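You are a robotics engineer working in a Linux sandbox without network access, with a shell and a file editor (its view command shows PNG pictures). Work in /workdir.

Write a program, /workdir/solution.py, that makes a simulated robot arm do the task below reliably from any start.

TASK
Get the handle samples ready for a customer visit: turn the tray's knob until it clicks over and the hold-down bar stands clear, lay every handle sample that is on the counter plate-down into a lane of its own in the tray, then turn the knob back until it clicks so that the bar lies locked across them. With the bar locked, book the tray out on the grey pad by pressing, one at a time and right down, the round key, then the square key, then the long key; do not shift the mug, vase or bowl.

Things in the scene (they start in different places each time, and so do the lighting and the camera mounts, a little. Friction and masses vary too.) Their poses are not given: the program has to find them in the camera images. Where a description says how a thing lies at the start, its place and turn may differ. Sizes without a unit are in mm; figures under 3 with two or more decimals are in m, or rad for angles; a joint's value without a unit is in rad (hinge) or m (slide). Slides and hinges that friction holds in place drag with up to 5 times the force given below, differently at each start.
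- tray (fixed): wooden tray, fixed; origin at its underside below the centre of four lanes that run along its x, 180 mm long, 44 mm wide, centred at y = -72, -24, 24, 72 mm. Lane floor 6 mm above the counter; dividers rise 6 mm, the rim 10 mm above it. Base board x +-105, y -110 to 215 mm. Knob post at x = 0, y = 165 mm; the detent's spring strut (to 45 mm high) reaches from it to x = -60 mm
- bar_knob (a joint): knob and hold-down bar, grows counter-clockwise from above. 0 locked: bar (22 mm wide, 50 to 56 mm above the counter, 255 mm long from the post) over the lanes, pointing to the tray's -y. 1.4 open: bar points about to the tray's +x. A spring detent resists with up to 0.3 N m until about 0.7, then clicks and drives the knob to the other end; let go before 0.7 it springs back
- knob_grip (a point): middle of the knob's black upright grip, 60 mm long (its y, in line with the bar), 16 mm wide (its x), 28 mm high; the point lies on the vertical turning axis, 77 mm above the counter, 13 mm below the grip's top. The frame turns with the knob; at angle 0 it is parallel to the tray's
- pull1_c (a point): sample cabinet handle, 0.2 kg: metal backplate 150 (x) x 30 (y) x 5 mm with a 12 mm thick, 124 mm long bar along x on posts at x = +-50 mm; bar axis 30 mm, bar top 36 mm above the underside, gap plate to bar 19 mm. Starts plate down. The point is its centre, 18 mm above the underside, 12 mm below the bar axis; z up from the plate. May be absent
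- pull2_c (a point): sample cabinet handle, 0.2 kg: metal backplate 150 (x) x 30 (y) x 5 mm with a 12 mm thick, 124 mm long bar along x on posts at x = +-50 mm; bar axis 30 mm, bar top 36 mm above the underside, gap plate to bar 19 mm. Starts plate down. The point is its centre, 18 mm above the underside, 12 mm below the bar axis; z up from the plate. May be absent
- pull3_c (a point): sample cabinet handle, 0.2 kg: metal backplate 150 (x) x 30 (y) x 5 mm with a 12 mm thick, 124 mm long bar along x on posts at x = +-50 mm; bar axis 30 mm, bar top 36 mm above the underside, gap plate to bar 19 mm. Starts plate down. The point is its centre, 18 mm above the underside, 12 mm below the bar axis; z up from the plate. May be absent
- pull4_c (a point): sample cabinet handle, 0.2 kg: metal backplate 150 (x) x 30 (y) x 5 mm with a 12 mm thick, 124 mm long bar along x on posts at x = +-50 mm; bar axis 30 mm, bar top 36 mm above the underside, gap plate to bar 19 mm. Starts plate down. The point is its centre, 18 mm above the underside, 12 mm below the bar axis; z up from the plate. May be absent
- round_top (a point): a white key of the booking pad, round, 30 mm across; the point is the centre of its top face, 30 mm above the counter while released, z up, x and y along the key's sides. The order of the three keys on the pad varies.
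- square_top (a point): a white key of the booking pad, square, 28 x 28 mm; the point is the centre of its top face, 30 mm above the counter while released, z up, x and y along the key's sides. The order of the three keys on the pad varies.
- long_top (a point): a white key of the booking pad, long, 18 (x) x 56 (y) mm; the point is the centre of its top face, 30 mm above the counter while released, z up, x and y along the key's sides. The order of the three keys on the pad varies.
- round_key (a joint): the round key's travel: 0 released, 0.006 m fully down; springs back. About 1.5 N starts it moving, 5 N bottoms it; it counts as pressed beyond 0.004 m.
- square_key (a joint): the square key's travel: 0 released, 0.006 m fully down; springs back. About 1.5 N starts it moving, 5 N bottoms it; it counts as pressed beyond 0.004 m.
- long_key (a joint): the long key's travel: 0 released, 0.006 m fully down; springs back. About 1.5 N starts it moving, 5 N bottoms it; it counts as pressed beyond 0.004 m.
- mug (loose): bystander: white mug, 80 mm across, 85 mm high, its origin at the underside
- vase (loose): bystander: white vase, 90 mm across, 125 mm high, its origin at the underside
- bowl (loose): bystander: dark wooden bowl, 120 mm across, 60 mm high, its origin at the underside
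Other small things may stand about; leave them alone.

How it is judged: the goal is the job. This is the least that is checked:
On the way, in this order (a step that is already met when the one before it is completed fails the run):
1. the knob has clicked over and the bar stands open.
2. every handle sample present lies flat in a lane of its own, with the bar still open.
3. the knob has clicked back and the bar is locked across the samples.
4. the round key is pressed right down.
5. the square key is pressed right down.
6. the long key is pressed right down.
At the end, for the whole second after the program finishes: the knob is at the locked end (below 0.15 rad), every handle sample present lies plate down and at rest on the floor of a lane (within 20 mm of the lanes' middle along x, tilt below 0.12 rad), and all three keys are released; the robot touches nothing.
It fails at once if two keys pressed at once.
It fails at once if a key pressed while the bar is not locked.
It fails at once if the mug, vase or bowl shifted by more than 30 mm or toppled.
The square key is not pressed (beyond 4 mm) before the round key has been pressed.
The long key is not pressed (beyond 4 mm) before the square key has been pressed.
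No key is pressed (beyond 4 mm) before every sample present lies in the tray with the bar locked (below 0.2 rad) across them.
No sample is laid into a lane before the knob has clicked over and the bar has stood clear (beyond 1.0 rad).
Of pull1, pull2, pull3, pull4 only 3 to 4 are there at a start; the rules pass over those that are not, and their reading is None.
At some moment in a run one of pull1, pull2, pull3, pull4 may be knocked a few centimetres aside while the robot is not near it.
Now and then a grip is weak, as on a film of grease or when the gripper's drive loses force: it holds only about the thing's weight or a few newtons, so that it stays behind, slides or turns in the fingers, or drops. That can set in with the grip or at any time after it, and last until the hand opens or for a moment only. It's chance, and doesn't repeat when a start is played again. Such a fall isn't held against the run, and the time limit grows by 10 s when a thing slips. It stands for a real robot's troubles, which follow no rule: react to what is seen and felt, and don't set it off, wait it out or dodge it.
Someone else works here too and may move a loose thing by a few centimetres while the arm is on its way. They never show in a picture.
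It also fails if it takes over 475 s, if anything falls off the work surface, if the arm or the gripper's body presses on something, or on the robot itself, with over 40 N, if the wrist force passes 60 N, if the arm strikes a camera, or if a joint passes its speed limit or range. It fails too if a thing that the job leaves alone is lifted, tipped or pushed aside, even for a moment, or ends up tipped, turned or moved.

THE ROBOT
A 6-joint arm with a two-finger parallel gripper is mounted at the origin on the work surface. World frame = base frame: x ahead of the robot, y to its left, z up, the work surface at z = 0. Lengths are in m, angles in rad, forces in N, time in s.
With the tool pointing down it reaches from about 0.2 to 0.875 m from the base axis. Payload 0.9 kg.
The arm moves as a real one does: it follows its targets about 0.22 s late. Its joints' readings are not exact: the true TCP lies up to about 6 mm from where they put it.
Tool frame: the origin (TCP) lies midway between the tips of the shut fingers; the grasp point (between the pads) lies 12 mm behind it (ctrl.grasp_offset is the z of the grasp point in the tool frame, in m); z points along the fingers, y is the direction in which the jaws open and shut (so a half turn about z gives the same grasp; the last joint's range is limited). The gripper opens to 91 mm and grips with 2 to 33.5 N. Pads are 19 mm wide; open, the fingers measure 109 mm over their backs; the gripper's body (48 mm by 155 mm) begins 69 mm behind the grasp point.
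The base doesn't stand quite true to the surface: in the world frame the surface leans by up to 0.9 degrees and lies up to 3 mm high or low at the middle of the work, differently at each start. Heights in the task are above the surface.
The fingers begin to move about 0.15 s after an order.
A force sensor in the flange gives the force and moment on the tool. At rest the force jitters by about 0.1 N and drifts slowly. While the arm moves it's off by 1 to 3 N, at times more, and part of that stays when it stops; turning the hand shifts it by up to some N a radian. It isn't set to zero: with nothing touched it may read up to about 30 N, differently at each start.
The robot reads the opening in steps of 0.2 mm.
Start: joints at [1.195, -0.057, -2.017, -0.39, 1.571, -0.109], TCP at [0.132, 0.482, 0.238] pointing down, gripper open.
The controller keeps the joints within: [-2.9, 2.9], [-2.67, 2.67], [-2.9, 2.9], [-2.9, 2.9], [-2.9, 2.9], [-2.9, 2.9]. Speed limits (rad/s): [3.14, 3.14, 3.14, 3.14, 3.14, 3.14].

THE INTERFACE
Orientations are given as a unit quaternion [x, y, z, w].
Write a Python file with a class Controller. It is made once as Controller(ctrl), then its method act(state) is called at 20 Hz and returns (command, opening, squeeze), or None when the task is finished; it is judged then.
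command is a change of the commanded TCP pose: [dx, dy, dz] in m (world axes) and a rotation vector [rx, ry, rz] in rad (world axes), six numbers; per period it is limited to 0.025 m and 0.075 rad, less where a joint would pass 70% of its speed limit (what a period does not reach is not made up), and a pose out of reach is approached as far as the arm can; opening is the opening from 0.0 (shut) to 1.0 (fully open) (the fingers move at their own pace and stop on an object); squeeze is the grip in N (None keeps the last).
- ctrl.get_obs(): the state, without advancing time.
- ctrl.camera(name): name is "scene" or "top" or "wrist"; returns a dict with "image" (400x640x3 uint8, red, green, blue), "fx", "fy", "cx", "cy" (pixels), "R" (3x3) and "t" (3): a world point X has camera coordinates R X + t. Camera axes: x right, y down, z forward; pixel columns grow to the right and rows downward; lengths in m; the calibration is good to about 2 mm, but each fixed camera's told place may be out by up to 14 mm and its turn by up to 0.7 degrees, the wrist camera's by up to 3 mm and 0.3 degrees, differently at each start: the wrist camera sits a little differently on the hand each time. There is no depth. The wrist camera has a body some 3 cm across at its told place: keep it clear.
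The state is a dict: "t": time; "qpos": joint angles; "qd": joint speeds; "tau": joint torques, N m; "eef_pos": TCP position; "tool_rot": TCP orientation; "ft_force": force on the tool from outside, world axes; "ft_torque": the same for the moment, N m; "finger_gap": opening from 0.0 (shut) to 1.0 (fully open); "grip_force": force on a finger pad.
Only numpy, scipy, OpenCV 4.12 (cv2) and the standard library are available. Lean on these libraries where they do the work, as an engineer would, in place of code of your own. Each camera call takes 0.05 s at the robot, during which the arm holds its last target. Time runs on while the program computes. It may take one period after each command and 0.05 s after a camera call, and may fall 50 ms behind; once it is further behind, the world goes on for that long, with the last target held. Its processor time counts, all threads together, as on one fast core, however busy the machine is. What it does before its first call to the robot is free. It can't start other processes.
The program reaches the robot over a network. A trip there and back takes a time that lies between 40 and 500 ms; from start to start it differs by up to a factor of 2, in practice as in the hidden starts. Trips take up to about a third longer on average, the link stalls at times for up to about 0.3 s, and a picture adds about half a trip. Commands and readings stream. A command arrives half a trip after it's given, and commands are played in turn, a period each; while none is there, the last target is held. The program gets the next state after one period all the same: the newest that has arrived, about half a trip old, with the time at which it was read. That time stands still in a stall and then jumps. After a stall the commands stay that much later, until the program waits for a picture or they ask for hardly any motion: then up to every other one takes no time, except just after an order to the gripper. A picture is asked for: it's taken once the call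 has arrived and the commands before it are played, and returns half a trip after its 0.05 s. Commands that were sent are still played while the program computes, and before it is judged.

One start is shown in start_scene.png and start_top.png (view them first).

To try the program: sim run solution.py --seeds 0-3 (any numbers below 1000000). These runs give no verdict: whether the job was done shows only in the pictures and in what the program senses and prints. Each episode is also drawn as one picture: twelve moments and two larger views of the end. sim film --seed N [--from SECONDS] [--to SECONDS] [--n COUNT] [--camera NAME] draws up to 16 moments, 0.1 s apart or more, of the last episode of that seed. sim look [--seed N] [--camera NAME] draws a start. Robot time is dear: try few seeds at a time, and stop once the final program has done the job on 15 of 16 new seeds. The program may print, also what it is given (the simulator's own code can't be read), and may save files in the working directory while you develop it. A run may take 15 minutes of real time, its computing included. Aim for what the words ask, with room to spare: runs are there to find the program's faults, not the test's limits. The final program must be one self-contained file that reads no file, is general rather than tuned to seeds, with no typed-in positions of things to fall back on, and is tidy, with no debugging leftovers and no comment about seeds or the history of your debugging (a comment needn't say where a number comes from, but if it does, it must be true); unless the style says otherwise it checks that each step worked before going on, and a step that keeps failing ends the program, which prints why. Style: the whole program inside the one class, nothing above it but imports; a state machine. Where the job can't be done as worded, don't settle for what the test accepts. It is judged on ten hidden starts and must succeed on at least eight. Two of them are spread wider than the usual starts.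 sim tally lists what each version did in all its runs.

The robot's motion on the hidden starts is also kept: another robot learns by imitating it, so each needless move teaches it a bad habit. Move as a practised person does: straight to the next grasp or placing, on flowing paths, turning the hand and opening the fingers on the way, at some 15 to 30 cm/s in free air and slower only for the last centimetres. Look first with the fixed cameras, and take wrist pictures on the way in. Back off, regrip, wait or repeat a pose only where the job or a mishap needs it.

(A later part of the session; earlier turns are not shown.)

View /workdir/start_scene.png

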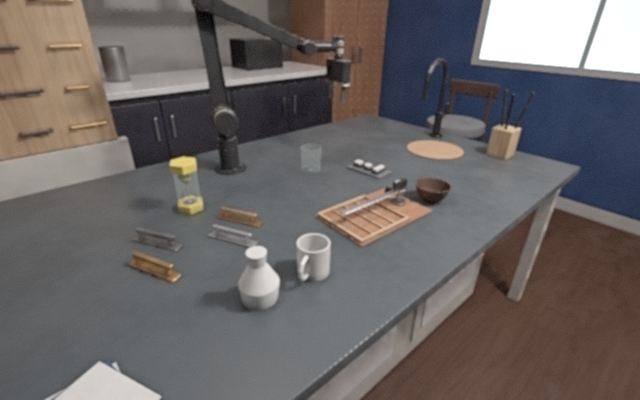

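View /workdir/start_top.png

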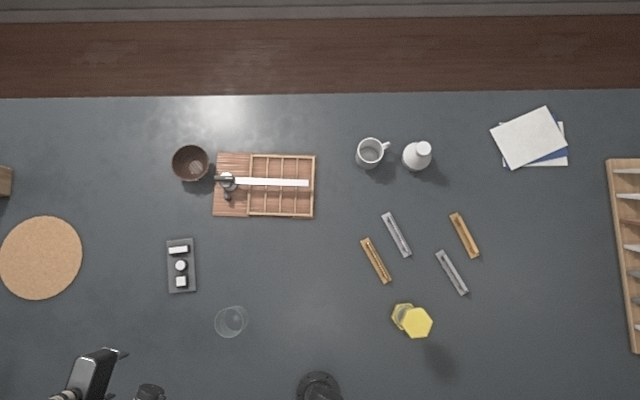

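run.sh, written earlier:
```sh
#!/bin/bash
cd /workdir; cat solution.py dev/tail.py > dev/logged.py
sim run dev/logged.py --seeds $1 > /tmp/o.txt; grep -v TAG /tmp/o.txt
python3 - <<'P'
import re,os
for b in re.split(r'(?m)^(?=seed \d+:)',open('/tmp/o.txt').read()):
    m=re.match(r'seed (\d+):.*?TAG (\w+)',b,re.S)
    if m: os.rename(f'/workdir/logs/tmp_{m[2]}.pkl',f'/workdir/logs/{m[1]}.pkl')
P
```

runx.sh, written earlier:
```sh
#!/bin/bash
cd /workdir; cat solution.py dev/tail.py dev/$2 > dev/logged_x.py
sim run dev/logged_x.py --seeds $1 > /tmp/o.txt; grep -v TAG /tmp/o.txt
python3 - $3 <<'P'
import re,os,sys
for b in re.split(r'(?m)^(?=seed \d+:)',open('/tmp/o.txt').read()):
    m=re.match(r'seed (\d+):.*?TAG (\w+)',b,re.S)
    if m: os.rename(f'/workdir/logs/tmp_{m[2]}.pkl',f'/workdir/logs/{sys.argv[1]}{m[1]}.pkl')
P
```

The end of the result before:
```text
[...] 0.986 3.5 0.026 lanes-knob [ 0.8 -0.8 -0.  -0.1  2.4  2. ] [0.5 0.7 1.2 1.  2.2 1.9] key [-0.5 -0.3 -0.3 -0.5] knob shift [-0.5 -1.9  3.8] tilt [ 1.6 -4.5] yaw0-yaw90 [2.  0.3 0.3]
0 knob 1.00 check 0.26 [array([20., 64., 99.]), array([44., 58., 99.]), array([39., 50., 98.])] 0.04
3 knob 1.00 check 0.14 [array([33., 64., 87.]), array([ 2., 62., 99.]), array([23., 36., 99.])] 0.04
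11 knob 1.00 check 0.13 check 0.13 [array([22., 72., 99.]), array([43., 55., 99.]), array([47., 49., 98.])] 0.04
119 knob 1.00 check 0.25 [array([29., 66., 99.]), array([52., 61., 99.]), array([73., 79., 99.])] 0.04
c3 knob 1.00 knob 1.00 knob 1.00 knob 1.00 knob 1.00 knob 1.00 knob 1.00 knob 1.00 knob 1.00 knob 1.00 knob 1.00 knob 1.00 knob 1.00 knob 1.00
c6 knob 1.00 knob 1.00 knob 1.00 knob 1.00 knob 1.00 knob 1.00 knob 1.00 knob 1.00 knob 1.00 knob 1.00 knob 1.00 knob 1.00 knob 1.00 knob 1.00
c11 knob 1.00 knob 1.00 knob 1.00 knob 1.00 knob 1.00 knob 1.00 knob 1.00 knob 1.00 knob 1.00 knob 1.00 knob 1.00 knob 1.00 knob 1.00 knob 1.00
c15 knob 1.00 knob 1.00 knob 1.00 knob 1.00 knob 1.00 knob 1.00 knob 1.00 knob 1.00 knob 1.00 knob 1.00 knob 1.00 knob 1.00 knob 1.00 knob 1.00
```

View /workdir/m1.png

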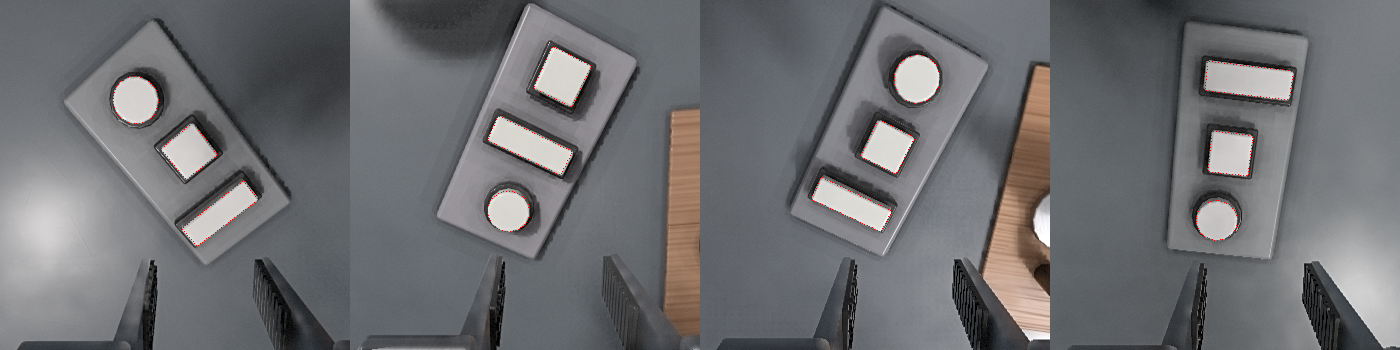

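```bash
cd /workdir && wc -l solution.py && sed -n 1,520p solution.py
```

```bash
cd /workdir && sed -n 520,1200p solution.py
```

```bash
cd /workdir && ls dev logs && cat dev/run.sh dev/runx.sh dev/tail.py dev/off.py dev/show.py && sim tally
```

```text
831 solution.py
from collections import Counter
from itertools import product
from types import SimpleNamespace

import cv2
import numpy as np
from scipy.spatial.transform import Rotation


class Controller:
    """Opens the tray, lays the samples in its lanes, locks it and books it out.

    A state machine: each state is a generator that yields robot commands and
    returns the name of the next state.

        survey > reach_knob > turn_knob
               > (reach_sample > pick_sample > carry_sample > release_sample) per sample
               > reach_knob > turn_knob > reach_pad > press_key per key > withdraw

    A pose is [x, y, z, yaw, pitch, roll]. The hand's frame lies at the TCP, with z
    toward the wrist and x toward the camera. Things are found by matching their
    edges in the pictures. What the top camera finds is kept in the tray's frame, so
    locating the tray with the wrist camera corrects all of it.
    """

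    # The tray, the samples and the keys
    LANES = (0.072, 0.024, -0.024, -0.072)
    LANE_FLOOR = 0.006
    KNOB_Y, KNOB_Z = 0.165, 0.077
    LOCKED, OPEN = 0.0, 1.4
    BAR_Z = 0.030
    KEYS = ("round", "square", "long")
    KEY_TOP, KEY_TRAVEL = 0.030, 0.006

    # The hand; its parts are boxes (centre, half size)
    STROKE = 0.091
    READY_GAP = 0.042
    SAMPLE_SQUEEZE, KNOB_SQUEEZE = 13.0, 30.0
    SAG = 0.018  # the outstretched arm droops by this angle, which its readings do not show
    WRIST_ZOOM = 0.986
    WRIST_ROW_OFFSET = 2.6  # pixels by which the wrist camera shows things lower than its calibration says
    HAND = (((0, 0, 0.035), (0.010, 0.030, 0.035)),
            ((0, 0, 0.076), (0.020, 0.046, 0.007)),
            ((0, 0, 0.140), (0.024, 0.078, 0.059)),
            ((0.055, 0.012, 0.155), (0.032, 0.020, 0.025)))
    SAMPLE = (((0, 0, 0.018), (0.075, 0.015, 0.018)),)

    # Motion
    REACH = 0.86
    SPEED, SLOW_SPEED, ACCELERATION = 0.27, 0.06, 0.8
    POSE_SCALE = np.array([1, 1, 1, 0.2, 0.2, 0.2])  # metres of path per unit
    PERIOD = 0.05
    LOOK_HEIGHT, HIGH_LOOK_HEIGHT = 0.115, 0.135
    CARRY_HEIGHT = 0.058
    CLEARANCE = 0.016
    KEY_HOP, KEY_OVERTRAVEL, KEY_FORCE = 0.022, 0.0018, 7.5
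    MAX_TRIES = 4

    def __init__(self, ctrl):
        self.ctrl = ctrl
        self.state, self.routine = "survey", None
        self.tries = Counter()
        self.obs = None
        self.pose = None  # the hand's commanded pose
        self.gap, self.squeeze = self.STROKE, self.SAMPLE_SQUEEZE
        self.mount_error = np.zeros(6)
        self.tray = self.top_tray = None
        self.pad = self.obstacles = None  # in the tray's frame
        self.loose = []  # samples still to be laid, in the tray's frame
        self.sample_count = 0
        self.filled = set()
        self.knob = self.sample = self.grasp = None
        self.keys, self.unpressed = {}, list(self.KEYS)
        self.free_force, self.key_overtravel = 0.0, self.KEY_OVERTRAVEL
        self.build_models()

    def act(self, obs):
        self.obs = obs
        while self.state not in ("done", "failed"):
            if self.routine is None:
                self.routine = getattr(self, self.state)()
            try:
                return next(self.routine)
            except StopIteration as end:
                self.state, self.routine = end.value, None
        return None

    def retry(self, state, why):
        """Go back to a state after a mishap, unless it keeps happening."""
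        self.tries[why] += 1
        if self.tries[why] >= self.MAX_TRIES:
            print(f"Giving up: {why}, {self.MAX_TRIES} times.")
            return "failed"
        print(f"{self.obs['t']:.1f} s: {why}; trying again.")
        return state

    # ------------------------------------------------------------------ states

    def survey(self):
        yield np.array([0, 0, 0.0002, 0, 0, 0]), 1.0, self.squeeze  # lets the arm settle on its target
        view = self.look("top")
        self.top_tray = self.find_tray(view)
        if self.top_tray is None:
            return self.retry("survey", "the tray is not in sight")
        self.tray = self.top_tray * [1, 1, 0, 1, 1, 1]
        self.pad = self.find_pad(view)
        if self.pad is None:
            return self.retry("survey", "the key pad is not in sight")
        found = self.find_counter_samples(view)
        if not found:
            return self.retry("survey", "no sample is in sight")
        self.loose = [pose for pose, _ in found]
        self.sample_count = max(3, sum(score > 0.6 for _, score in found))
        self.obstacles = self.find_obstacles(view)
        self.calibrate_mount()
        self.pose = self.read_pose()
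        return "reach_knob"

    def reach_knob(self):
        """Look at the knob on the way in."""
        yield from self.travel(self.compose(self.level(self.tray), [0, self.KNOB_Y, self.HIGH_LOOK_HEIGHT, -np.pi / 2, 0, 0]))
        view = self.look("wrist")
        if not self.locate_knob(view):
            return self.retry("reach_knob", "the wrist camera does not find the knob")
        return "reach_sample" if self.knob_end(view) == self.OPEN else "open_knob"

    def open_knob(self):
        if (yield from self.turn_knob(self.LOCKED, self.OPEN)):
            return "reach_sample"
        return self.retry("reach_knob", "the knob did not click open")

    def reach_sample(self):
        """Go to the loose sample nearest the lanes and look at it on the way in."""
        if not self.loose or len(self.filled) == len(self.LANES):
            return "check_lanes"
        self.loose.sort(key=lambda pose: -np.hypot(*pose[:2]))
        expected = self.compose(self.tray, self.loose.pop())
        yield from self.travel(self.raised(self.grasp_side(expected), self.LOOK_HEIGHT))
        self.sample = self.find_sample_near(self.look("wrist"), expected)
        if self.sample is None:
            print(f"{self.obs['t']:.1f} s: no loose sample where one was expected.")
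            return "reach_sample"
        return "pick_sample"

    def pick_sample(self):
        self.grasp, path = self.plan_grasp(self.grasp_side(self.sample))
        yield from self.move(path, gentle=True)
        yield from self.close_fingers(self.SAMPLE_SQUEEZE)
        return "lay_sample"

    def lay_sample(self):
        """Carry the sample to its lane, set it down and check that it was held all the way."""
        lane = self.choose_lane()
        goal = self.raised(self.compose(self.level(self.lane_pose(lane)), self.grasp), 0.001)
        path = self.plan_route(goal, self.CARRY_HEIGHT + self.grasp[2], carrying=True)
        if not (yield from self.move(path, gentle=True, watch=self.hand_is_empty)):
            return self.sample_lost()
        self.gap = self.READY_GAP
        yield from self.hold(0.2)
        yield from self.wait_until(lambda: self.hand_is_empty() or self.distance_left() < 0.008)
        if self.hand_is_empty():
            return self.sample_lost()
        self.filled.add(lane)
        return "reach_sample"

    def sample_lost(self):
        self.loose.append(self.relative(self.tray, self.read_pose()) * [1, 1, 0, 1, 0, 0])
        return self.retry("reach_sample", f"sample {len(self.filled) + 1} slipped from the fingers")

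    def check_lanes(self):
        """On the way to the knob, see that every sample lies flat in a lane."""
        yield from self.travel(self.compose(self.level(self.tray), [0, 0, self.HIGH_LOOK_HEIGHT, self.OPEN - np.pi / 2, 0, 0]))
        view = self.look("wrist")
        self.locate_lanes(view)
        if self.knob_end(view) == self.LOCKED:
            return "reach_pad"
        if self.all_laid(view):
            return "lock_knob"
        return self.retry("reach_sample", "not every sample lies in a lane")

    def lock_knob(self):
        if (yield from self.turn_knob(self.OPEN, self.LOCKED)):
            return "reach_pad"
        return self.retry("check_lanes", "the knob did not click shut")

    def turn_knob(self, start, end):
        """Returns whether the knob's grip was still flat between the fingers well past the click."""
        grip = np.r_[self.knob + [0, 0, self.ctrl.grasp_offset + 0.003], self.tray[3] + start - np.pi / 2, 0, 0]
        yield from self.move([self.raised(grip, 0.06), grip], gentle=True)
        yield from self.close_fingers(self.KNOB_SQUEEZE)
        yield from self.move([grip + [0, 0, 0, 0.97 * (end - start), 0, 0]])
        turned = yield from self.wait_until(lambda: abs(self.read_pose()[3] - self.pose[3]) < 0.35)
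        held = turned and 0.013 < self.finger_gap() < 0.021
        self.gap = self.READY_GAP if held else self.STROKE
        yield from self.hold(0.15 if held else 0.7)
        return held

    def reach_pad(self):
        """Face straight ahead, so that the hand's narrow side is toward things near the base."""
        pad = self.compose(self.tray, self.pad)
        hover = np.array([pad[0] - 0.04, pad[1], pad[2] + self.HIGH_LOOK_HEIGHT, 0, 0, 0])
        yield from self.travel(hover)
        self.keys = self.find_keys(self.look("wrist"), pad)
        if not self.keys:
            return self.retry("reach_pad", "the keys are not in sight")
        self.free_force = self.obs["ft_force"][2]
        return "press_key"

    def press_key(self):
        """Press the next key until the force shows that it has bottomed."""
        name = self.unpressed[0]
        top = self.keys[name]
        above = np.r_[top + [0, 0, self.KEY_HOP], self.pose[3:]]
        down = self.raised(above, -self.KEY_HOP - self.KEY_TRAVEL - self.key_overtravel)
        rise = self.raised(self.pose, max(above[2] - self.pose[2], 0))
        self.gap = 0.0
        yield from self.move([rise, above, down], gentle=True)
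        pressed = yield from self.wait_until(self.key_is_down, 1.0)
        while not pressed and self.pose[2] > down[2] - 0.008:
            yield self.command(self.raised(self.pose, -0.004 * self.PERIOD))
            pressed = self.key_is_down()
        if not pressed:
            return self.retry("reach_pad", f"the {name} key did not go down")
        self.key_overtravel = top[2] - self.KEY_TRAVEL - self.obs["eef_pos"][2] + self.KEY_OVERTRAVEL
        self.unpressed.pop(0)
        return "press_key" if self.unpressed else "withdraw"

    def key_is_down(self):
        return self.distance_left() < 0.012 and self.obs["ft_force"][2] - self.free_force > self.KEY_FORCE

    def withdraw(self):
        yield from self.move([self.raised(self.pose, 0.06)])
        print("The samples are locked in the tray and the tray is booked out.")
        return "done"

    # ------------------------------------------------------------------ planning

    def lane_pose(self, lane):
        return self.compose(self.tray, [0, lane, self.LANE_FLOOR, 0, 0, 0])

    def choose_lane(self):
        """Fill from the far side, so that no sample is carried over another."""
        free = [lane for lane in self.LANES if lane not in self.filled]
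        free = free[-(len(self.loose) + 1):]
        if self.grasp[4] and free[0] == self.LANES[0] and len(free) > 1:
            return free[1]  # a leaning hand hangs too low beside the knob
        return free[0]

    def grasp_side(self, sample):
        """The sample's pose, turned by a half turn if that suits the wrist better."""
        bearing = np.arctan2(sample[1], sample[0])
        yaws = [sample[3] + turn * np.pi for turn in range(-2, 3)]
        yaw = min((yaw for yaw in yaws if abs(yaw - bearing) < 2.4),
                  key=lambda yaw: abs(yaw - self.tray[3]) + abs(yaw - self.pose[3]) / 2)
        return np.r_[sample[:3], yaw, 0, 0]

    def plan_grasp(self, sample):
        """The hand's pose on the sample and the way there. Beside something tall, the
        hand leans along the bar until its body is clear."""
        options = []
        for lean in (0, 0.3, -0.3, 0.5, -0.5, 0.65, -0.65):
            grasp = self.compose([0.025 * lean, 0, self.BAR_Z, 0, lean, 0],
                                 [0, 0, self.ctrl.grasp_offset - 0.002, 0, 0, 0])
            goal = self.compose(sample, grasp)
            path = [self.raised(goal, 0.065), goal]
            options.append((0.02 * abs(lean) + self.crowding(self.curve(path)), grasp, path))
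        return min(options, key=lambda option: option[0])[1:]

    def plan_route(self, goal, height, carrying=False):
        """Waypoints up, across and down to a goal, bowing round or over what is in the way."""
        start = self.pose
        side = np.array([start[1] - goal[1], goal[0] - start[0], 0, 0, 0, 0])
        side /= np.linalg.norm(side) + 1e-9
        options = []
        for lift, bow in product((0, 0.05, 0.09), (0, 0.04, -0.04, 0.08, -0.08, 0.13, -0.13)):
            level = self.tray[2] + height + lift
            first, last = (self.raised(end, max(level - end[2], 0)) for end in (start, goal))
            middle = [(first + last) / 2 + bow * side] if bow else []
            if first[2] > last[2] + 0.05:  # coming from high up: stay there until nearly arrived
                middle = [np.r_[last[:2] + 0.3 * (first - last)[:2], first[2], last[3:] + 0.3 * (first - last)[3:]]]
            path = [first, *middle, last, goal]
            crowding = self.crowding(self.curve(path), carrying)
            if not options and crowding == 0:
                return path
            options.append((0.3 * lift + 0.1 * abs(bow) + crowding, path))
        return min(options, key=lambda option: option[0])[1]

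    def crowding(self, poses, carrying=False):
        """A cost for how far a path comes within the clearance of the obstacles."""
        poses = poses[::max(len(poses) // 30, 1)]
        points = self.to_world(self.tray, self.obstacles)
        near = np.linalg.norm(points[:, None, :2] - poses[:, :2], axis=2).min(axis=1) < 0.2
        if not near.any():
            return 0.0
        local = (points[near] - poses[:, None, :3]) @ self.rotation(poses).as_matrix()
        parts = [(local, self.HAND)]
        if carrying:
            parts.append((self.to_world(self.grasp, local), self.SAMPLE))
        distances = []
        for frame_points, boxes in parts:
            for centre, half in boxes:
                excess = np.abs(frame_points - centre) - half
                signed = np.linalg.norm(np.maximum(excess, 0), axis=2) + np.minimum(excess.max(axis=2), 0)
                distances.append(signed.min(axis=1))
        intrusion = np.maximum(self.CLEARANCE - np.min(distances, axis=0), 0)
        return 3 * intrusion.max() + 10 * intrusion.mean()

    # ------------------------------------------------------------------ motion

    def command(self, pose):
        turn = self.rotation(pose) * self.rotation(self.pose).inv()
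        change = np.r_[pose[:3] - self.pose[:3], turn.as_rotvec()]
        self.pose = pose
        return change, self.gap / self.STROKE, self.squeeze

    def hold(self, seconds):
        for _ in range(round(seconds / self.PERIOD)):
            yield self.command(self.pose)

    def wait_until(self, condition, seconds=2.0):
        """Hold until the delayed readings meet a condition; returns False if they never do."""
        for _ in range(round(seconds / self.PERIOD)):
            if condition():
                return True
            yield self.command(self.pose)
        return False

    def close_fingers(self, squeeze):
        self.gap, self.squeeze = 0.0, squeeze
        yield from self.hold(0.35)

    def travel(self, goal):
        """Take the empty hand to a pose from which to look."""
        path = self.plan_route(goal, max(goal[2] - self.tray[2], self.LOOK_HEIGHT))
        self.gap = max(self.gap, self.READY_GAP)
        yield from self.move(path, gentle=True)
        self.gap = self.READY_GAP
        yield from self.hold(0.1)

    def move(self, waypoints, gentle=False, watch=lambda: False):
        """Follow a smooth path; returns False if it was broken off because watch() held.
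        A gentle move is slow over its last centimetres."""
        for pose in self.timed(self.curve(waypoints), gentle):
            yield self.command(pose)
            if watch():
                return False
        return True

    def curve(self, waypoints):
        """Evenly spaced poses from the commanded pose through the waypoints, corners rounded."""
        points = [self.pose * self.POSE_SCALE]
        for waypoint in waypoints:
            if np.linalg.norm(waypoint * self.POSE_SCALE - points[-1]) > 0.003:
                points.append(waypoint * self.POSE_SCALE)
        points[max(len(points) - 1, 1):] = [waypoints[-1] * self.POSE_SCALE]
        line = [points[0]]
        u = np.linspace(0, 1, 24)[:, None]
        for i in range(1, len(points) - 1):
            ends = []
            for j in (i - 1, i + 1):
                leg = points[j] - points[i]
                share = 0.65 if j in (0, len(points) - 1) else 0.5
                ends.append(points[i] + leg * min(share, 0.08 / (np.linalg.norm(leg) + 1e-9)))
            line.extend((1 - u) ** 2 * ends[0] + 2 * u * (1 - u) * points[i] + u ** 2 * ends[1])
        line = np.array(line + [points[-1]])
        along = np.r_[0, np.cumsum(np.linalg.norm(np.diff(line, axis=0), axis=1))]
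        even = np.linspace(0, along[-1], int(along[-1] / 0.003) + 5)
        return self.interpolate(even, along, line) / self.POSE_SCALE

    def timed(self, poses, gentle):
        """Resample a curve to one pose per period, within the speed and acceleration limits."""
        scaled = poses * self.POSE_SCALE
        step = np.linalg.norm(scaled[1] - scaled[0]) + 1e-6
        along = step * np.arange(len(poses))
        bend = np.linalg.norm(np.diff(scaled, 2, axis=0), axis=1) / step ** 2
        limit = np.minimum(np.r_[0, 1.5 * self.ACCELERATION / (bend + 1e-6), 0], self.SPEED ** 2)
        if gentle:
            limit = np.where(along > along[-1] - 0.015, np.minimum(limit, self.SLOW_SPEED ** 2), limit)
        speed = np.sqrt((limit + 2 * self.ACCELERATION * np.abs(along[:, None] - along)).min(axis=1))
        times = np.r_[0, np.cumsum(2 * step / (speed[1:] + speed[:-1]))]
        ticks = np.linspace(0, times[-1], int(times[-1] / self.PERIOD) + 2)[1:]
        return self.interpolate(ticks, times, poses)

    def finger_gap(self):
        return self.obs["finger_gap"] * self.STROKE

    def hand_is_empty(self):
        return self.finger_gap() < 0.006

    def distance_left(self):
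        return np.linalg.norm(self.obs["eef_pos"] - self.pose[:3])

    def read_pose(self):
        turn = Rotation.from_quat(self.obs["tool_rot"]) * Rotation.from_euler("x", np.pi)
        return np.r_[self.obs["eef_pos"], turn.as_euler("ZYX")]

    # ------------------------------------------------------------------ finding things

    def find_tray(self, view):
        (pose, score), = self.scan(view, self.board_edges, np.zeros(3), None, 0.006, np.radians(np.arange(-60, 61, 4)))
        if score < 0.3:
            return None
        return self.fit([(self.wood_view(view), self.outline_edges)], pose, [0.02, 0.02, 0.01, 0.1, 0, 0], (4, 2))

    def tray_parts(self, view, pose):
        """The tray's outline, and those top edges of its light rim and dividers that face away from the camera."""
        edges = self.to_world(pose, self.lane_edges)
        inward = np.cross([0, 0, 1], edges[:, 1] - edges[:, 0])
        to_camera = -view.R.T @ view.t - edges[:, 0]
        away = (inward * to_camera).sum(axis=1) > -0.02 * np.linalg.norm(inward, axis=1)
        return [(self.wood_view(view), self.outline_edges), (self.recoloured(view, view.image[..., 1]), self.lane_edges[away])]

    def locate_knob(self, view):
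        """Find the tray and the knob's axis in a wrist picture; returns whether they were seen."""
        parts = self.tray_parts(view, self.tray)
        (pose, _), = self.scan(*parts[0], self.tray, 0.045, 0.004, self.tray[3] + np.radians([-2, 0, 2]))
        spread = [0.02, 0.02, 0.01, 0.05, 0.006, 0.006]
        pose = self.fit(parts[:1], pose, spread, (16, 8))
        pose = self.fit(parts, pose, spread, (4, 2))
        if self.support(*parts[1], pose) < 0.3:
            return False
        self.tray = pose
        knob = self.compose(pose, [0, self.KNOB_Y, 0, self.knob_end(view), 0, 0])
        knob = self.fit([(view, self.bar_edges), (view, self.grip_edges)], knob, [0.001, 0.001, 0, 0.01, 0, 0], (4, 2))
        self.knob = self.to_world(knob, [0, 0, self.KNOB_Z])
        self.dbg = self.relative(pose, knob), pose
        return True

    def locate_lanes(self, view):
        """Refine the tray's pose from a wrist picture of its lanes; returns whether they were seen."""
        parts = self.tray_parts(view, self.tray)
        pose = self.fit(parts, self.tray, [0.004, 0.004, 0.003, 0.01, 0.006, 0.006], (8, 4, 2))
        self.dbg = self.support(*parts[1], pose), pose
        if self.support(*parts[1], pose) < 0.3:
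            return False
        self.tray = pose
        return True

    def knob_end(self, view):
        """The end at which the knob stands: locked if the grey bar is seen across the lanes."""
        line = self.to_world(self.tray, self.line((0, 0.12, 0.056), (0, -0.08, 0.056), 0.002)[:, 0])
        pixels = self.project(view, line)[None].astype(np.float32)
        seen = cv2.remap(view.clear, pixels, None, cv2.INTER_NEAREST)[0] > 0
        red, _, blue = cv2.remap(view.image, pixels, None, cv2.INTER_NEAREST)[0, seen].T.astype(float)
        self.dbg2 = np.mean(red - blue < 25)
        return self.LOCKED if np.mean(red - blue < 25) > 0.7 else self.OPEN

    def find_pad(self, view):
        yaws = np.radians(np.arange(-90, 90, 5))
        for pose, score in self.scan(view, self.pad_edges, self.top_tray, None, 0.004, yaws, count=6):
            if score > 0.5 and not self.on_tray(self.relative(self.top_tray, pose)):
                pose = self.fit([(view, self.pad_edges)], pose, [0.01, 0.01, 0, 0.1, 0, 0], (2, 1.5))
                return self.relative(self.top_tray, pose)
        return None

    def find_keys(self, view, pad):
        """The centre of each key's top by name, or {} if one is not seen."""
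        keys = {}
        for name, edges in self.key_edges.items():
            white = self.recoloured(view, view.image[..., 1])
            yaws = pad[3] + np.radians([-4, 0, 4])
            poses = [self.fit([(white, edges)], pose, [0.005, 0.005, 0, 0.05, 0, 0], (3, 2))
                     for pose, _ in self.scan(view, edges, pad, 0.085, 0.0015, yaws, count=3, contrast=10)]
            support, pose = max(((self.support(white, edges, pose, tolerance=2), pose) for pose in poses), key=lambda match: match[0])
            top = pose[:3] + [0, 0, self.KEY_TOP]
            self.dbg = getattr(self, "dbgk", {}); self.dbg[name] = sorted(round(self.support(white, edges, pose, tolerance=2), 2) for pose in poses); self.dbgk = self.dbg
            if support < 0.6 or any(np.linalg.norm(top - other) < 0.03 for other in keys.values()):
                return {}
            keys[name] = top
        return keys

    def find_counter_samples(self, view):
        """(pose in the tray's frame, score) of the samples that the top camera sees on the counter."""
        found = []
        yaws = np.radians(np.arange(-90, 90, 4))
        for pose, score in self.scan(view, self.sample_edges, self.top_tray, None, 0.003, yaws, count=60):
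            local = self.relative(self.top_tray, pose)
            on_pad = np.all(np.abs(self.relative(self.pad, local)[:2]) < [0.1, 0.06])
            if (score > 0.47 and not on_pad and not self.on_tray(local)
                    and not any(self.overlaps(other, local) for other, _ in found)):
                found.append((local, score))
        return found[:len(self.LANES)]

    def find_wrist_samples(self, view, centre, radius):
        """The poses of the samples that a wrist picture shows around a place."""
        found = []
        yaws = np.radians(np.arange(-90, 90, 4))
        for pose, score in self.scan(view, self.sample_edges, centre, radius, 0.003, yaws, count=12):
            if score > 0.35 and not any(self.overlaps(other, pose) for other in found):
                pose = self.fit_sample(view, pose, 0.007)
                if pose is not None:
                    found.append(pose)
        return found

    def fit_sample(self, view, pose, radius):
        """A sample's exact pose from a rough one, or None unless the sides and ends of its plate are there."""
        yaws = pose[3] + np.radians(np.arange(-3, 3.1, 1.5))
        (pose, _), = self.scan(view, self.sample_edges, pose, radius, 0.0012, yaws, contrast=15)
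        camera = self.relative(pose, np.r_[-view.R.T @ view.t, 0, 0, 0])[:3]
        sides, ends = ([(view, part) for part in (self.beside_bar(edges, camera) for edges in group) if len(part) > 3]
                       for group in (self.plate_sides, self.plate_ends))
        pose = self.fit(ends, pose, [0.01, 0.01, 0.003, 0, 0, 0], (10, 5, 3))
        pose = self.fit(sides + ends, pose, [0.01, 0.01, 0, 0.1, 0, 0], (4, 3))
        supports = [self.support(*part, pose, tolerance=2.2, if_hidden=1) for part in sides + ends]
        self.dbg = np.round(supports, 2)
        return pose if min(supports) > 0.45 else None

    @staticmethod
    def beside_bar(edges, camera):
        """Those of a plate's edge points that the sample's own bar does not hide from the camera."""
        rays = camera - edges[:, 0]
        hidden = np.zeros(len(edges), bool)
        for z in (0.024, 0.036):
            crossing = edges[:, 0] + rays * (z - edges[:, 0, 2:]) / rays[:, 2:]
            hidden |= np.all(np.abs(crossing[:, :2]) < [0.066, 0.0075], axis=1)
        return edges[~hidden]

    def find_sample_near(self, view, expected):
        """The loose sample nearest to where one is expected; any seen flat in a lane are booked as laid."""
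        found = self.book_laid(self.find_wrist_samples(self.without_wood(view), expected, 0.09))
```

```text
        found = self.book_laid(self.find_wrist_samples(self.without_wood(view), expected, 0.09))
        return min(found, key=lambda pose: np.linalg.norm((pose - expected)[:2]), default=None)

    def book_laid(self, samples):
        """Mark the lanes of the samples that lie well in them; returns the other samples."""
        others = []
        for pose in samples:
            lanes = [lane for lane in self.LANES if self.within_lane(pose, lane)]
            self.filled.update(lanes)
            if not lanes:
                others.append(pose)
        return others

    def all_laid(self, view):
        """Check every lane; if samples are missing, list the loose ones anew."""
        view = self.without_wood(view)
        self.filled = {lane for lane in self.LANES if self.lies_in_lane(view, lane)}
        if len(self.filled) >= self.sample_count:
            return True
        strays = self.book_laid(self.find_wrist_samples(view, self.tray, 0.13))
        strays = [self.relative(self.tray, pose) for pose in strays]
        self.loose = [pose for pose in strays if self.on_tray(pose)]
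        self.loose += [pose for pose, _ in self.find_counter_samples(self.look("top"))]
        return len(self.filled) >= self.sample_count

    def lies_in_lane(self, view, lane):
        pose = self.fit_sample(view, self.lane_pose(lane), 0.017)
        return pose is not None and self.within_lane(pose, lane)

    def within_lane(self, sample, lane):
        x, y, _, yaw = self.relative(self.lane_pose(lane), sample)[:4]
        return abs(x) < 0.018 and abs(y) + 0.075 * abs(np.sin(yaw)) < 0.0065

    def overlaps(self, sample, other):
        """Whether a match is only a sample's shadow or its own edges again."""
        return np.all(np.abs(self.relative(sample, other)[:2]) < [0.085, 0.037])

    @staticmethod
    def on_tray(local):
        return abs(local[0]) < 0.11 and -0.115 < local[1] < 0.22

    def find_obstacles(self, view):
        """Points, in the tray's frame, on the vase, the mug and any brightly coloured thing."""
        plane = self.top_tray
        points = [np.empty((0, 3))]
        seen = []
        for marks, profile in ((((0.045, 0.04), (0.021, 0.125)), ((0.045, 0.02), (0.045, 0.045), (0.036, 0.075), (0.028, 0.1), (0.022, 0.125))),
                               (((0.04, 0.085), (0.034, 0.085)), ((0.07, 0.02), (0.07, 0.045), (0.07, 0.07), (0.04, 0.085)))):
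            maps = [self.score_map(view, self.ring(*mark), plane, None, 0.003, [0], contrast=10) for mark in marks]
            grid, score = maps[0][0], (maps[0][1] + maps[1][1]) / 2
            for other in seen:
                score[np.linalg.norm(grid - other, axis=2) < 0.075] = 0
            seen.append(grid[np.unravel_index(score.argmax(), score.shape)])
            points += [self.ring(*level)[::2, 0] + [*seen[-1], plane[2]] for level in profile]
        grid, patch, _ = self.rectify(view, plane, None, 0.003, plane[2], 0.15)
        vivid = cv2.inRange(cv2.cvtColor(patch, cv2.COLOR_RGB2HSV), (22, 50, 70), (170, 255, 255))
        vivid = cv2.morphologyEx(vivid, cv2.MORPH_CLOSE, np.ones((5, 5)))
        for contour in cv2.findContours(vivid, cv2.RETR_EXTERNAL, cv2.CHAIN_APPROX_NONE)[0]:
            if min(cv2.minAreaRect(contour)[1]) > 16:
                outline = grid[contour[::3, 0, 1], contour[::3, 0, 0]]
                points += [np.c_[outline, np.full(len(outline), z)] for z in np.arange(0.02, 0.2, 0.04)]
        return self.rotation(plane).inv().apply(np.vstack(points) - plane[:3])

    def calibrate_mount(self):
        """Find how the wrist camera really sits on the hand, from where it sees the fingers."""
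        view = self.look("wrist", mask_hand=False)
        hand = self.read_pose()
        view.R, view.t = view.R @ self.rotation(hand).as_matrix(), view.R @ hand[:3] + view.t
        shifts = np.array(list(product(np.arange(-0.004, 0.0041, 0.0005), repeat=3)))
        offsets = np.arange(-30, 31)
        pixels, normals, strength = self.edge_profiles(view, self.finger_edges, offsets)
        moved = self.project(view, self.finger_edges[:, 0] + shifts[:, None]) - pixels
        index = np.clip(np.rint((moved * normals).sum(axis=2)).astype(int) + 30, 0, 60)
        best = shifts[self.saturate(strength)[np.arange(len(pixels)), index].mean(axis=1).argmax()]
        error = self.fit([(view, self.finger_edges)], np.r_[best, 0, 0, 0], [0.002] * 3 + [0.003] * 3, (3, 2, 2))
        if self.support(view, self.finger_edges, error) > 0.5:
            self.mount_error = error
        self.mount = (view.R, view.t)

    # ------------------------------------------------------------------ edge matching

    def look(self, camera, mask_hand=True):
        """Take a picture; a wrist picture gets the mount's correction and the hand masked out."""
        gap = self.finger_gap()
        shot = self.ctrl.camera(camera)
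        self.obs = self.ctrl.get_obs()
        return self.make_view(shot, camera == "wrist" and mask_hand, gap)

    def wood_view(self, view):
        """The view in red minus blue, where the tray is bright on a dark ground."""
        return self.recoloured(view, cv2.transform(view.image, np.array([[1.0, 0, -1, 64]])))

    def without_wood(self, view):
        """The view with the tray's wood blacked out, so that its grain, dividers and shadows make no edges."""
        red, green, blue = cv2.split(np.log(cv2.GaussianBlur(view.image.astype(np.float32), (0, 0), 0.7) + 12))
        steel, brass = red - green < 0.095, green - blue - 0.6 * (red - green) > 0.175
        metal = cv2.morphologyEx((steel | brass).astype(np.uint8), cv2.MORPH_OPEN, np.ones((7, 7)))
        outline = self.to_world(self.tray, self.outline_edges[:, 0])
        outline = outline[(outline @ view.R.T + view.t)[:, 2] > 0.05]
        board = np.zeros_like(metal)
        if len(outline):
            cv2.fillConvexPoly(board, cv2.convexHull(self.project(view, outline).astype(np.int32)), 1)
        return self.recoloured(view, view.image * (metal | 1 - board)[..., None])

    @staticmethod
    def recoloured(view, image):
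        """The same view with another image. In a one-channel image, an edge only counts
        if it is bright on the left of the model's edge, seen from above."""
        smooth = cv2.GaussianBlur(image.astype(np.float32), (0, 0), 0.7)
        dx, dy = (cv2.Sobel(smooth, -1, *order, scale=1 / 8) for order in ((1, 0), (0, 1)))
        return SimpleNamespace(R=view.R, t=view.t, K=view.K, clear=view.clear, image=image, dx=dx, dy=dy)

    def make_view(self, shot, on_hand, gap):
        view = SimpleNamespace(
            R=shot["R"], t=shot["t"],
            K=np.array([[shot["fx"], 0, shot["cx"]], [0, shot["fy"], shot["cy"]], [0, 0, 1]]),
            clear=np.ones(shot["image"].shape[:2], np.uint8))
        if on_hand:
            R, t = self.mount
            mount = SimpleNamespace(K=view.K, R=R @ self.rotation(self.mount_error).as_matrix(),
                                    t=R @ self.mount_error[:3] + t)
            correction = mount.R @ R.T
            view.R, view.t = correction @ view.R, correction @ (view.t - t) + mount.t
            boxes = [((-0.02, 0.021), (-0.09, 0.09), (0.087, 0.12))]
            for side in (-1, 1):
                boxes += [((-0.011, 0.011), side * (gap / 2 + np.array([-0.002, 0.009])), (-0.001, 0.07)),
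                          ((-0.017, 0.017), side * (gap / 2 + np.array([-0.004, 0.03])), (0.07, 0.09))]
            for box in boxes:
                corners = self.project(mount, np.array(list(product(*box))))
                cv2.fillConvexPoly(view.clear, cv2.convexHull(corners.astype(np.int32)), 0)
            view.K[1, 2] += self.WRIST_ROW_OFFSET
            view.K[:2, :2] *= self.WRIST_ZOOM
            tcp = shot["R"].T @ (t - shot["t"])
            sag = Rotation.from_rotvec(self.SAG * np.array([-tcp[1], tcp[0], 0]) / np.hypot(*tcp[:2])).as_matrix()
            view.R, view.t = view.R @ sag.T, view.t + view.R @ (tcp - sag.T @ tcp)
        return self.recoloured(view, shot["image"])

    @staticmethod
    def project(view, points):
        image = (points @ view.R.T + view.t) @ view.K.T
        return image[..., :2] / image[..., 2:]

    def rectify(self, view, centre, radius, step, z, margin):
        """The picture as seen on a level plane, around a centre or, without a radius, over
        the arm's reach: the plane's points, their colours and which of them are in sight."""
        if radius is None:
            low, high = np.array([0.2, -0.75]), np.array([0.9, 0.65])
        else:
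            low, high = centre[:2] - radius, centre[:2] + radius
        rim = round(margin / step)
        x, y = (low[i] + step * np.arange(-rim, round((high[i] - low[i]) / step) + 1 + rim) for i in (0, 1))
        plane = np.array([[step, 0, x[0]], [0, step, y[0]], [0, 0, z]])
        warp = view.K @ (view.R @ plane + np.outer(view.t, [0, 0, 1]))
        blur = 0.4 * step * view.K[0, 0] / abs((view.R.T @ view.t)[2] + z)
        image = cv2.GaussianBlur(view.image, (0, 0), blur) if blur > 0.5 else view.image
        patch, clear = (cv2.warpPerspective(source, warp, (len(x), len(y)), flags=cv2.INTER_LINEAR | cv2.WARP_INVERSE_MAP)
                        for source in (image, view.clear))
        return np.dstack(np.meshgrid(x, y)), patch, cv2.erode(clear, np.ones((3, 3)))

    def score_map(self, view, edges, centre, radius, step, yaws, contrast):
        """For each place on a plane: the place, how well a level model's edges match there, and at which yaw."""
        size = int(np.linalg.norm(edges[:, 0, :2], axis=1).max() / step) + 2
        grid, patch, clear = self.rectify(view, centre, radius, step, centre[2] + edges[:, 0, 2].mean(), size * step)
        dx, dy = (cv2.Sobel(patch, cv2.CV_32F, *order, scale=1 / 8) for order in ((1, 0), (0, 1)))
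        xx, yy, xy = (cv2.transform(term, np.full((1, 3), 1 / 3)) if patch.ndim == 3 else term
                      for term in (dx * dx, dy * dy, dx * dy))
        field = np.dstack([yy - xx, -2 * xy]) * (clear / (xx + yy + contrast ** 2))[..., None]
        scores = []
        for yaw in yaws:
            turned = (edges[..., 0] + 1j * edges[..., 1]) * np.exp(1j * yaw)
            direction = np.exp(2j * np.angle(turned[:, 1] - turned[:, 0])) / len(edges)
            cells = tuple(np.rint(part / step).astype(int) + size for part in (turned[:, 0].imag, turned[:, 0].real))
            template = np.zeros((2 * size + 1, 2 * size + 1, 2), np.float32)
            np.add.at(template, cells, np.c_[direction.real, direction.imag])
            scores.append(cv2.matchTemplate(field, template, cv2.TM_CCORR))
        return grid[size:-size, size:-size], np.max(scores, axis=0), np.asarray(yaws)[np.argmax(scores, axis=0)]

    def scan(self, view, edges, centre, radius, step, yaws, count=1, contrast=4):
        """The best matches of a level model within the arm's reach, as (pose, score), best first."""
        grid, score, yaw = self.score_map(view, edges, centre, radius, step, yaws, contrast)
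        score[np.linalg.norm(grid, axis=2) > self.REACH] = -1
        peaks = score == cv2.dilate(score, np.ones((7, 7)))
        grid, score, yaw = grid[peaks], score[peaks], yaw[peaks]
        return [(np.array([*grid[i], centre[2], yaw[i], 0, 0]), score[i]) for i in np.argsort(-score)[:count]]

    def edge_profiles(self, view, edges, offsets):
        """Each edge point's pixel and normal, and the picture's gradient at offsets along that normal."""
        ends = self.project(view, edges)
        pixels, tangents = ends[:, 0], ends[:, 1] - ends[:, 0]
        normals = tangents[:, ::-1] * [-1, 1] / np.linalg.norm(tangents, axis=1, keepdims=True)
        probes = (pixels[:, None] + normals[:, None] * offsets[:, None]).astype(np.float32)
        dx, dy = (cv2.remap(image, probes, None, cv2.INTER_LINEAR) for image in (view.dx, view.dy))
        if dx.ndim == 2:
            return pixels, normals, np.maximum(-dx * normals[:, :1] - dy * normals[:, 1:], 0)
        gradient = dx * normals[:, None, :1] + dy * normals[:, None, 1:]
        return pixels, normals, np.sqrt((gradient ** 2).mean(axis=2))

    def match_edges(self, view, edges, reach):
        """For each edge point: the picture's edge within reach (pixels), its normal, a weight, and whether it is in sight."""
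        offsets = np.arange(-reach - 0.5, reach + 0.6, 0.5)
        pixels, normals, strength = self.edge_profiles(view, edges, offsets)
        before, middle, after = strength[:, :-2], strength[:, 1:-1], strength[:, 2:]
        peaks = middle * (middle >= before) * (middle > after)
        best = np.arange(len(pixels)), (peaks * np.exp(-0.5 * (offsets[1:-1] / reach) ** 2)).argmax(axis=1)
        curvature = np.maximum(2 * middle[best] - before[best] - after[best], 1e-6)
        offset = offsets[1:-1][best[1]] + np.clip(0.25 * (after[best] - before[best]) / curvature, -0.25, 0.25)
        seen = cv2.remap(view.clear, pixels[None].astype(np.float32), None, cv2.INTER_NEAREST)[0] > 0
        return pixels + normals * offset[:, None], normals, self.saturate(peaks[best]) * seen, seen

    def fit(self, parts, pose, spread, reaches):
        """Refine the pose of a model, given as (view, edges) parts, by reweighted least squares.
        spread is how far each coordinate may be off; reaches is how many pixels to search in each round."""
        basis = np.diag(spread)[np.array(spread) > 0]
        change = np.zeros(len(basis))
        points = np.vstack([edges[:, 0] for _, edges in parts])
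        for reach in reaches:
            start = pose + change @ basis
            matches = [self.match_edges(view, self.to_world(start, edges), reach) for view, edges in parts]
            targets, normals, weights, _ = map(np.concatenate, zip(*matches))
            errors = np.array([((self.project(parts[0][0], self.to_world(trial, points)) - targets) * normals).sum(axis=1)
                               for trial in [start, *(start + 0.01 * basis)]])
            slope = (errors[1:] - errors[0]).T / 0.01
            offset = errors[0] - slope @ change
            for width in reach * np.array([1, 0.5, 0.3, 0.2, 0.2, 0.2]):
                trusted = slope.T * weights / (1 + ((offset + slope @ change) / width) ** 2) / max(width, 1) ** 2
                change = np.linalg.solve(trusted @ slope + np.eye(len(change)), -trusted @ offset)
        return pose + change @ basis

    def support(self, view, edges, pose, tolerance=1.5, if_hidden=0):
        """The share of a model's visible edges that the picture shows."""
        edges = self.to_world(pose, edges)
        targets, _, weights, seen = self.match_edges(view, edges, 4)
        close = np.linalg.norm(targets - self.project(view, edges[:, 0]), axis=1) < tolerance
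        return (weights * close).sum() / seen.sum() if seen.mean() > 0.3 else if_hidden

    @staticmethod
    def saturate(strength):
        return strength ** 2 / (strength ** 2 + 25)

    # ------------------------------------------------------------------ edge models

    def build_models(self):
        """An edge model is an array of points, each paired with a point just along its edge."""
        self.outline_edges = self.rectangle(0.21, 0.325, self.LANE_FLOOR, 0.006) + [0, 0.0525, 0]
        lane_rim = self.rectangle(0.18, 0.188, 0.016, 0.006)[:, ::-1]
        outer_rim = self.rectangle(0.196, 0.204, 0.016, 0.006)
        dividers = [self.line((0.086 * side, y + 0.002 * side, 0.012), (-0.086 * side, y + 0.002 * side, 0.012), 0.006)
                    for y, side in product((-0.048, 0, 0.048), (-1, 1))]
        self.lane_edges = np.vstack([lane_rim, outer_rim, *dividers])
        self.grip_edges = np.vstack([self.line((x, -0.026, 0.088), (x, 0.026, 0.088), 0.002) for x in (-0.008, 0.008)])
        self.board_edges = np.vstack([self.outline_edges, self.line((-0.09, 0.098, 0.006), (0.09, 0.098, 0.006), 0.006)])
        self.bar_edges = np.vstack([self.line((x, -0.04, 0.056), (x, -0.16, 0.056), 0.004) for x in (-0.011, 0.011)])
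        self.plate_sides = [self.line((-0.073, y, 0.0035), (0.073, y, 0.0035), 0.003) for y in (-0.015, 0.015)]
        self.plate_ends = [self.line((x, -0.014, 0.0035), (x, 0.014, 0.0035), 0.0013) for x in (-0.075, 0.075)]
        self.sample_edges = np.vstack(self.plate_sides + self.plate_ends)
        self.pad_edges = self.rectangle(0.162, 0.08, 0.008, 0.003)
        self.key_edges = {"round": self.ring(0.015, self.KEY_TOP),
                          "square": self.rectangle(0.028, 0.028, self.KEY_TOP, 0.002),
                          "long": self.rectangle(0.018, 0.056, self.KEY_TOP, 0.002)}
        # The open hand's outline (mm): a finger's back, its carriage, its pad and its tip; the body
        finger = (((9.2, 50.8, 5), (8.8, 53.85, 52), 3.3), ((15.75, 52.5, 70.6), (15.75, 67.5, 70.6), 2),
                  ((-9.05, 45.5, 6), (-9.05, 45.5, 36), 4), ((7.15, 46.5, 0), (7.15, 50.5, 0), 1.3))
        lines = [(np.multiply(a, [1, side, 1]), np.multiply(b, [1, side, 1]), step)
                 for (a, b, step), side in product(finger, (-1, 1))]
        lines.append(((19.73, -30, 87), (19.73, 30, 87), 4))
        self.finger_edges = np.vstack([self.line(*line) for line in lines]) / 1000

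    @staticmethod
    def line(start, end, step):
        span = np.subtract(end, start)
        count = max(round(np.linalg.norm(span) / step), 1)
        return start + span * ((np.arange(count)[:, None] + [0.5, 0.6]) / count)[..., None]

    def rectangle(self, length, width, z, step):
        corners = np.array([[1, 1, 1], [-1, 1, 1], [-1, -1, 1], [1, -1, 1]]) * [length / 2, width / 2, z]
        return np.vstack([self.line(corners[i - 1], corners[i], step) for i in range(4)])

    @staticmethod
    def ring(radius, z):
        angles = np.linspace(0, 2 * np.pi, 48, endpoint=False)[:, None] + [0, 0.01]
        return np.dstack([radius * np.cos(angles), radius * np.sin(angles), np.full_like(angles, z)])

    # ------------------------------------------------------------------ geometry

    @staticmethod
    def rotation(pose):
        return Rotation.from_euler("ZYX", np.asarray(pose)[..., 3:])

    def to_world(self, pose, points):
        return points @ self.rotation(pose).as_matrix().T + pose[:3]

    def compose(self, frame, local):
        """A pose given in a frame, in that frame's parent; its yaw stays near the sum of both yaws."""
        angles = (self.rotation(frame) * self.rotation(local)).as_euler("ZYX")
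        angles[0] = np.unwrap([frame[3] + local[3], angles[0]])[1]
        return np.r_[self.to_world(frame, local[:3]), angles]

    def relative(self, frame, pose):
        inverse = self.rotation(frame).inv()
        return np.r_[inverse.apply(pose[:3] - frame[:3]), (inverse * self.rotation(pose)).as_euler("ZYX")]

    @staticmethod
    def level(pose):
        return pose * [1, 1, 1, 1, 0, 0]

    @staticmethod
    def raised(pose, height):
        return pose + [0, 0, height, 0, 0, 0]

    @staticmethod
    def interpolate(at, keys, rows):
        return np.column_stack([np.interp(at, keys, column) for column in rows.T])
```

```text
dev:
det0.py
fing.py
fing2.py
fing3.py
logged.py
logged_x.py
off.py
ov.py
probe0.py
probe0b.py
probe1.py
run.sh
runx.sh
show.py
st2.py
st3.py
stats.py
t_ba.py
t_ba2.py
t_ba3.py
t_ba4.py
t_ba5.py
t_c.py
t_c2.py
t_k.py
t_key.py
t_l.py
t_misc.py
t_par.py
t_s.py
t_top.py
t_wrist.py
tail.py
tail_cal.py
util.py
z1.py

logs:
0.pkl
11.pkl
119.pkl
3.pkl
6.pkl
c11.pkl
c15.pkl
c3.pkl
c6.pkl
#!/bin/bash
cd /workdir; cat solution.py dev/tail.py > dev/logged.py
sim run dev/logged.py --seeds $1 > /tmp/o.txt; grep -v TAG /tmp/o.txt
python3 - <<'P'
import re,os
for b in re.split(r'(?m)^(?=seed \d+:)',open('/tmp/o.txt').read()):
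    m=re.match(r'seed (\d+):.*?TAG (\w+)',b,re.S)
    if m: os.rename(f'/workdir/logs/tmp_{m[2]}.pkl',f'/workdir/logs/{m[1]}.pkl')
P
#!/bin/bash
cd /workdir; cat solution.py dev/tail.py dev/$2 > dev/logged_x.py
sim run dev/logged_x.py --seeds $1 > /tmp/o.txt; grep -v TAG /tmp/o.txt
python3 - $3 <<'P'
import re,os,sys
for b in re.split(r'(?m)^(?=seed \d+:)',open('/tmp/o.txt').read()):
    m=re.match(r'seed (\d+):.*?TAG (\w+)',b,re.S)
    if m: os.rename(f'/workdir/logs/tmp_{m[2]}.pkl',f'/workdir/logs/{sys.argv[1]}{m[1]}.pkl')
P


Base = Controller
import pickle, hashlib
class Controller(Base):
    def __init__(s, ctrl):
        s.log=[];s.pics=[];s.tag=None
        super().__init__(ctrl)
    def make_view(s, shot, *a):
        s.pics.append(dict(state=s.state,shot=shot,args=a,i=len(s.log),t=s.obs['t'],obs=s.obs,vars={k:__import__('copy').deepcopy(getattr(s,k,None)) for k in ('pose','tray','top_tray','pad','loose','filled','lane','sample','grasp','mount','mount_error','knob','sample_count','obstacles')}))
        if s.tag is None: s.tag=hashlib.md5(shot['image'].tobytes()).hexdigest()[:8]
        return super().make_view(shot,*a)
    def act(s, obs):
        r=super().act(obs)
        s.log.append((s.state,obs,None if s.pose is None else s.pose.copy(),s.gap))
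        if r is None or len(s.log)%20==0: 
            s.flush()
            if r is None or len(s.log)==20: print('TAG',s.tag)
        return r
    nl=0;npics=0
    def flush(s):
        with open(f'/workdir/logs/tmp_{s.tag}.pkl','ab') as f: pickle.dump((s.log[s.nl:],s.pics[s.npics:]),f)
        s.nl,s.npics=len(s.log),len(s.pics)
import sys,time,glob; sys.path.insert(0,'/workdir'); sys.path.insert(0,'/workdir/dev')
from util import *
from solution import Controller
cv2.setNumThreads(1)
np.set_printoptions(precision=4,suppress=True,linewidth=190)
class Fake:
    grasp_offset=-.0115
    def __init__(s,d): s.d=d
    def camera(s,n): return s.d.get(n) or W0['wrist']
    def get_obs(s): return s.d['st']
W0=load(0)
def start(k):
    d=load(k)
    if 'wrist' not in d: d['st']=W0['st']
    c=Controller(Fake(d));c.obs=d['st'];g=c.survey();next(g)
    try: next(g)
    except StopIteration as e: r=e.value
    return c,d,r
def draw(im,c,view,edges,pose,col=(255,0,0),s=1):
    for p in c.project(view,c.to_world(pose,edges[:,0] if edges.ndim==3 else edges)):
        u,v=np.rint((p+.5)*s-.5).astype(int)
        if 0<=u<im.shape[1] and 0<=v<im.shape[0]: im[v,u]=col
import copy
def replay(p):
    c=Controller(Fake({}));c.obs=p['obs']
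    for k,v in p['vars'].items(): setattr(c,k,copy.deepcopy(v))
    v=c.make_view(p['shot'],*p['args']);return c,v
from off import *
from scipy.spatial.transform import Rotation as Ro
L,P=readlog(sys.argv[1]);a,b=float(sys.argv[2]),float(sys.argv[3]);st=int(sys.argv[4]) if len(sys.argv)>4 else 1
np.set_printoptions(precision=1)
f0=L[0][1]['ft_force']
for i,(s,o,p,g) in enumerate(L):
    if a<=o['t']<=b and p is not None and i%st==0:
        y=(Ro.from_quat(o['tool_rot'])*Ro.from_euler('x',np.pi)).as_euler('ZYX')
        print(i,s[:12],f"{o['t']:.2f}",p[:3]*1e3,f'{p[3]:.2f}',(o['eef_pos']-p[:3])*1e3,np.degrees(y-p[3:]),f"g{g*1e3:.0f}/{o['finger_gap']*91:.1f} {o['grip_force']:.0f}N",o['ft_force']-f0,f"{o['ft_torque'][2]:.2f}")
version 1, dev/probe0.py: 40 runs, on seeds 0-39; peak wrist force 0 N, highest fall 0 mm, largest shift of a thing to be left alone 0 mm
version 2, dev/probe1.py: 3 runs, on seeds 5,24,37; peak wrist force 1 N, highest fall 0 mm, largest shift of a thing to be left alone 0 mm
version 3, dev/probe0b.py: 100 runs, on seeds 40-139; peak wrist force 0 N, highest fall 0 mm, largest shift of a thing to be left alone 0 mm
version 4, dev/logged.py: 1 runs, on seeds 3; peak wrist force 61 N, highest fall 2 mm, largest shift of a thing to be left alone 0 mm
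version 5, dev/logged_x.py: 4 runs, on seeds 3,6,11,15; peak wrist force 1 N, highest fall 0 mm, largest shift of a thing to be left alone 0 mm
version 6, dev/logged.py: 4 runs, on seeds 3,6,11,119; peak wrist force 62 N, highest fall 9 mm, largest shift of a thing to be left alone 0 mm
version 7, dev/logged.py: 4 runs, on seeds 0,3,11,119; peak wrist force 27 N, highest fall 4 mm, largest shift of a thing to be left alone 0 mm
The program as it stands hasn't run.
```

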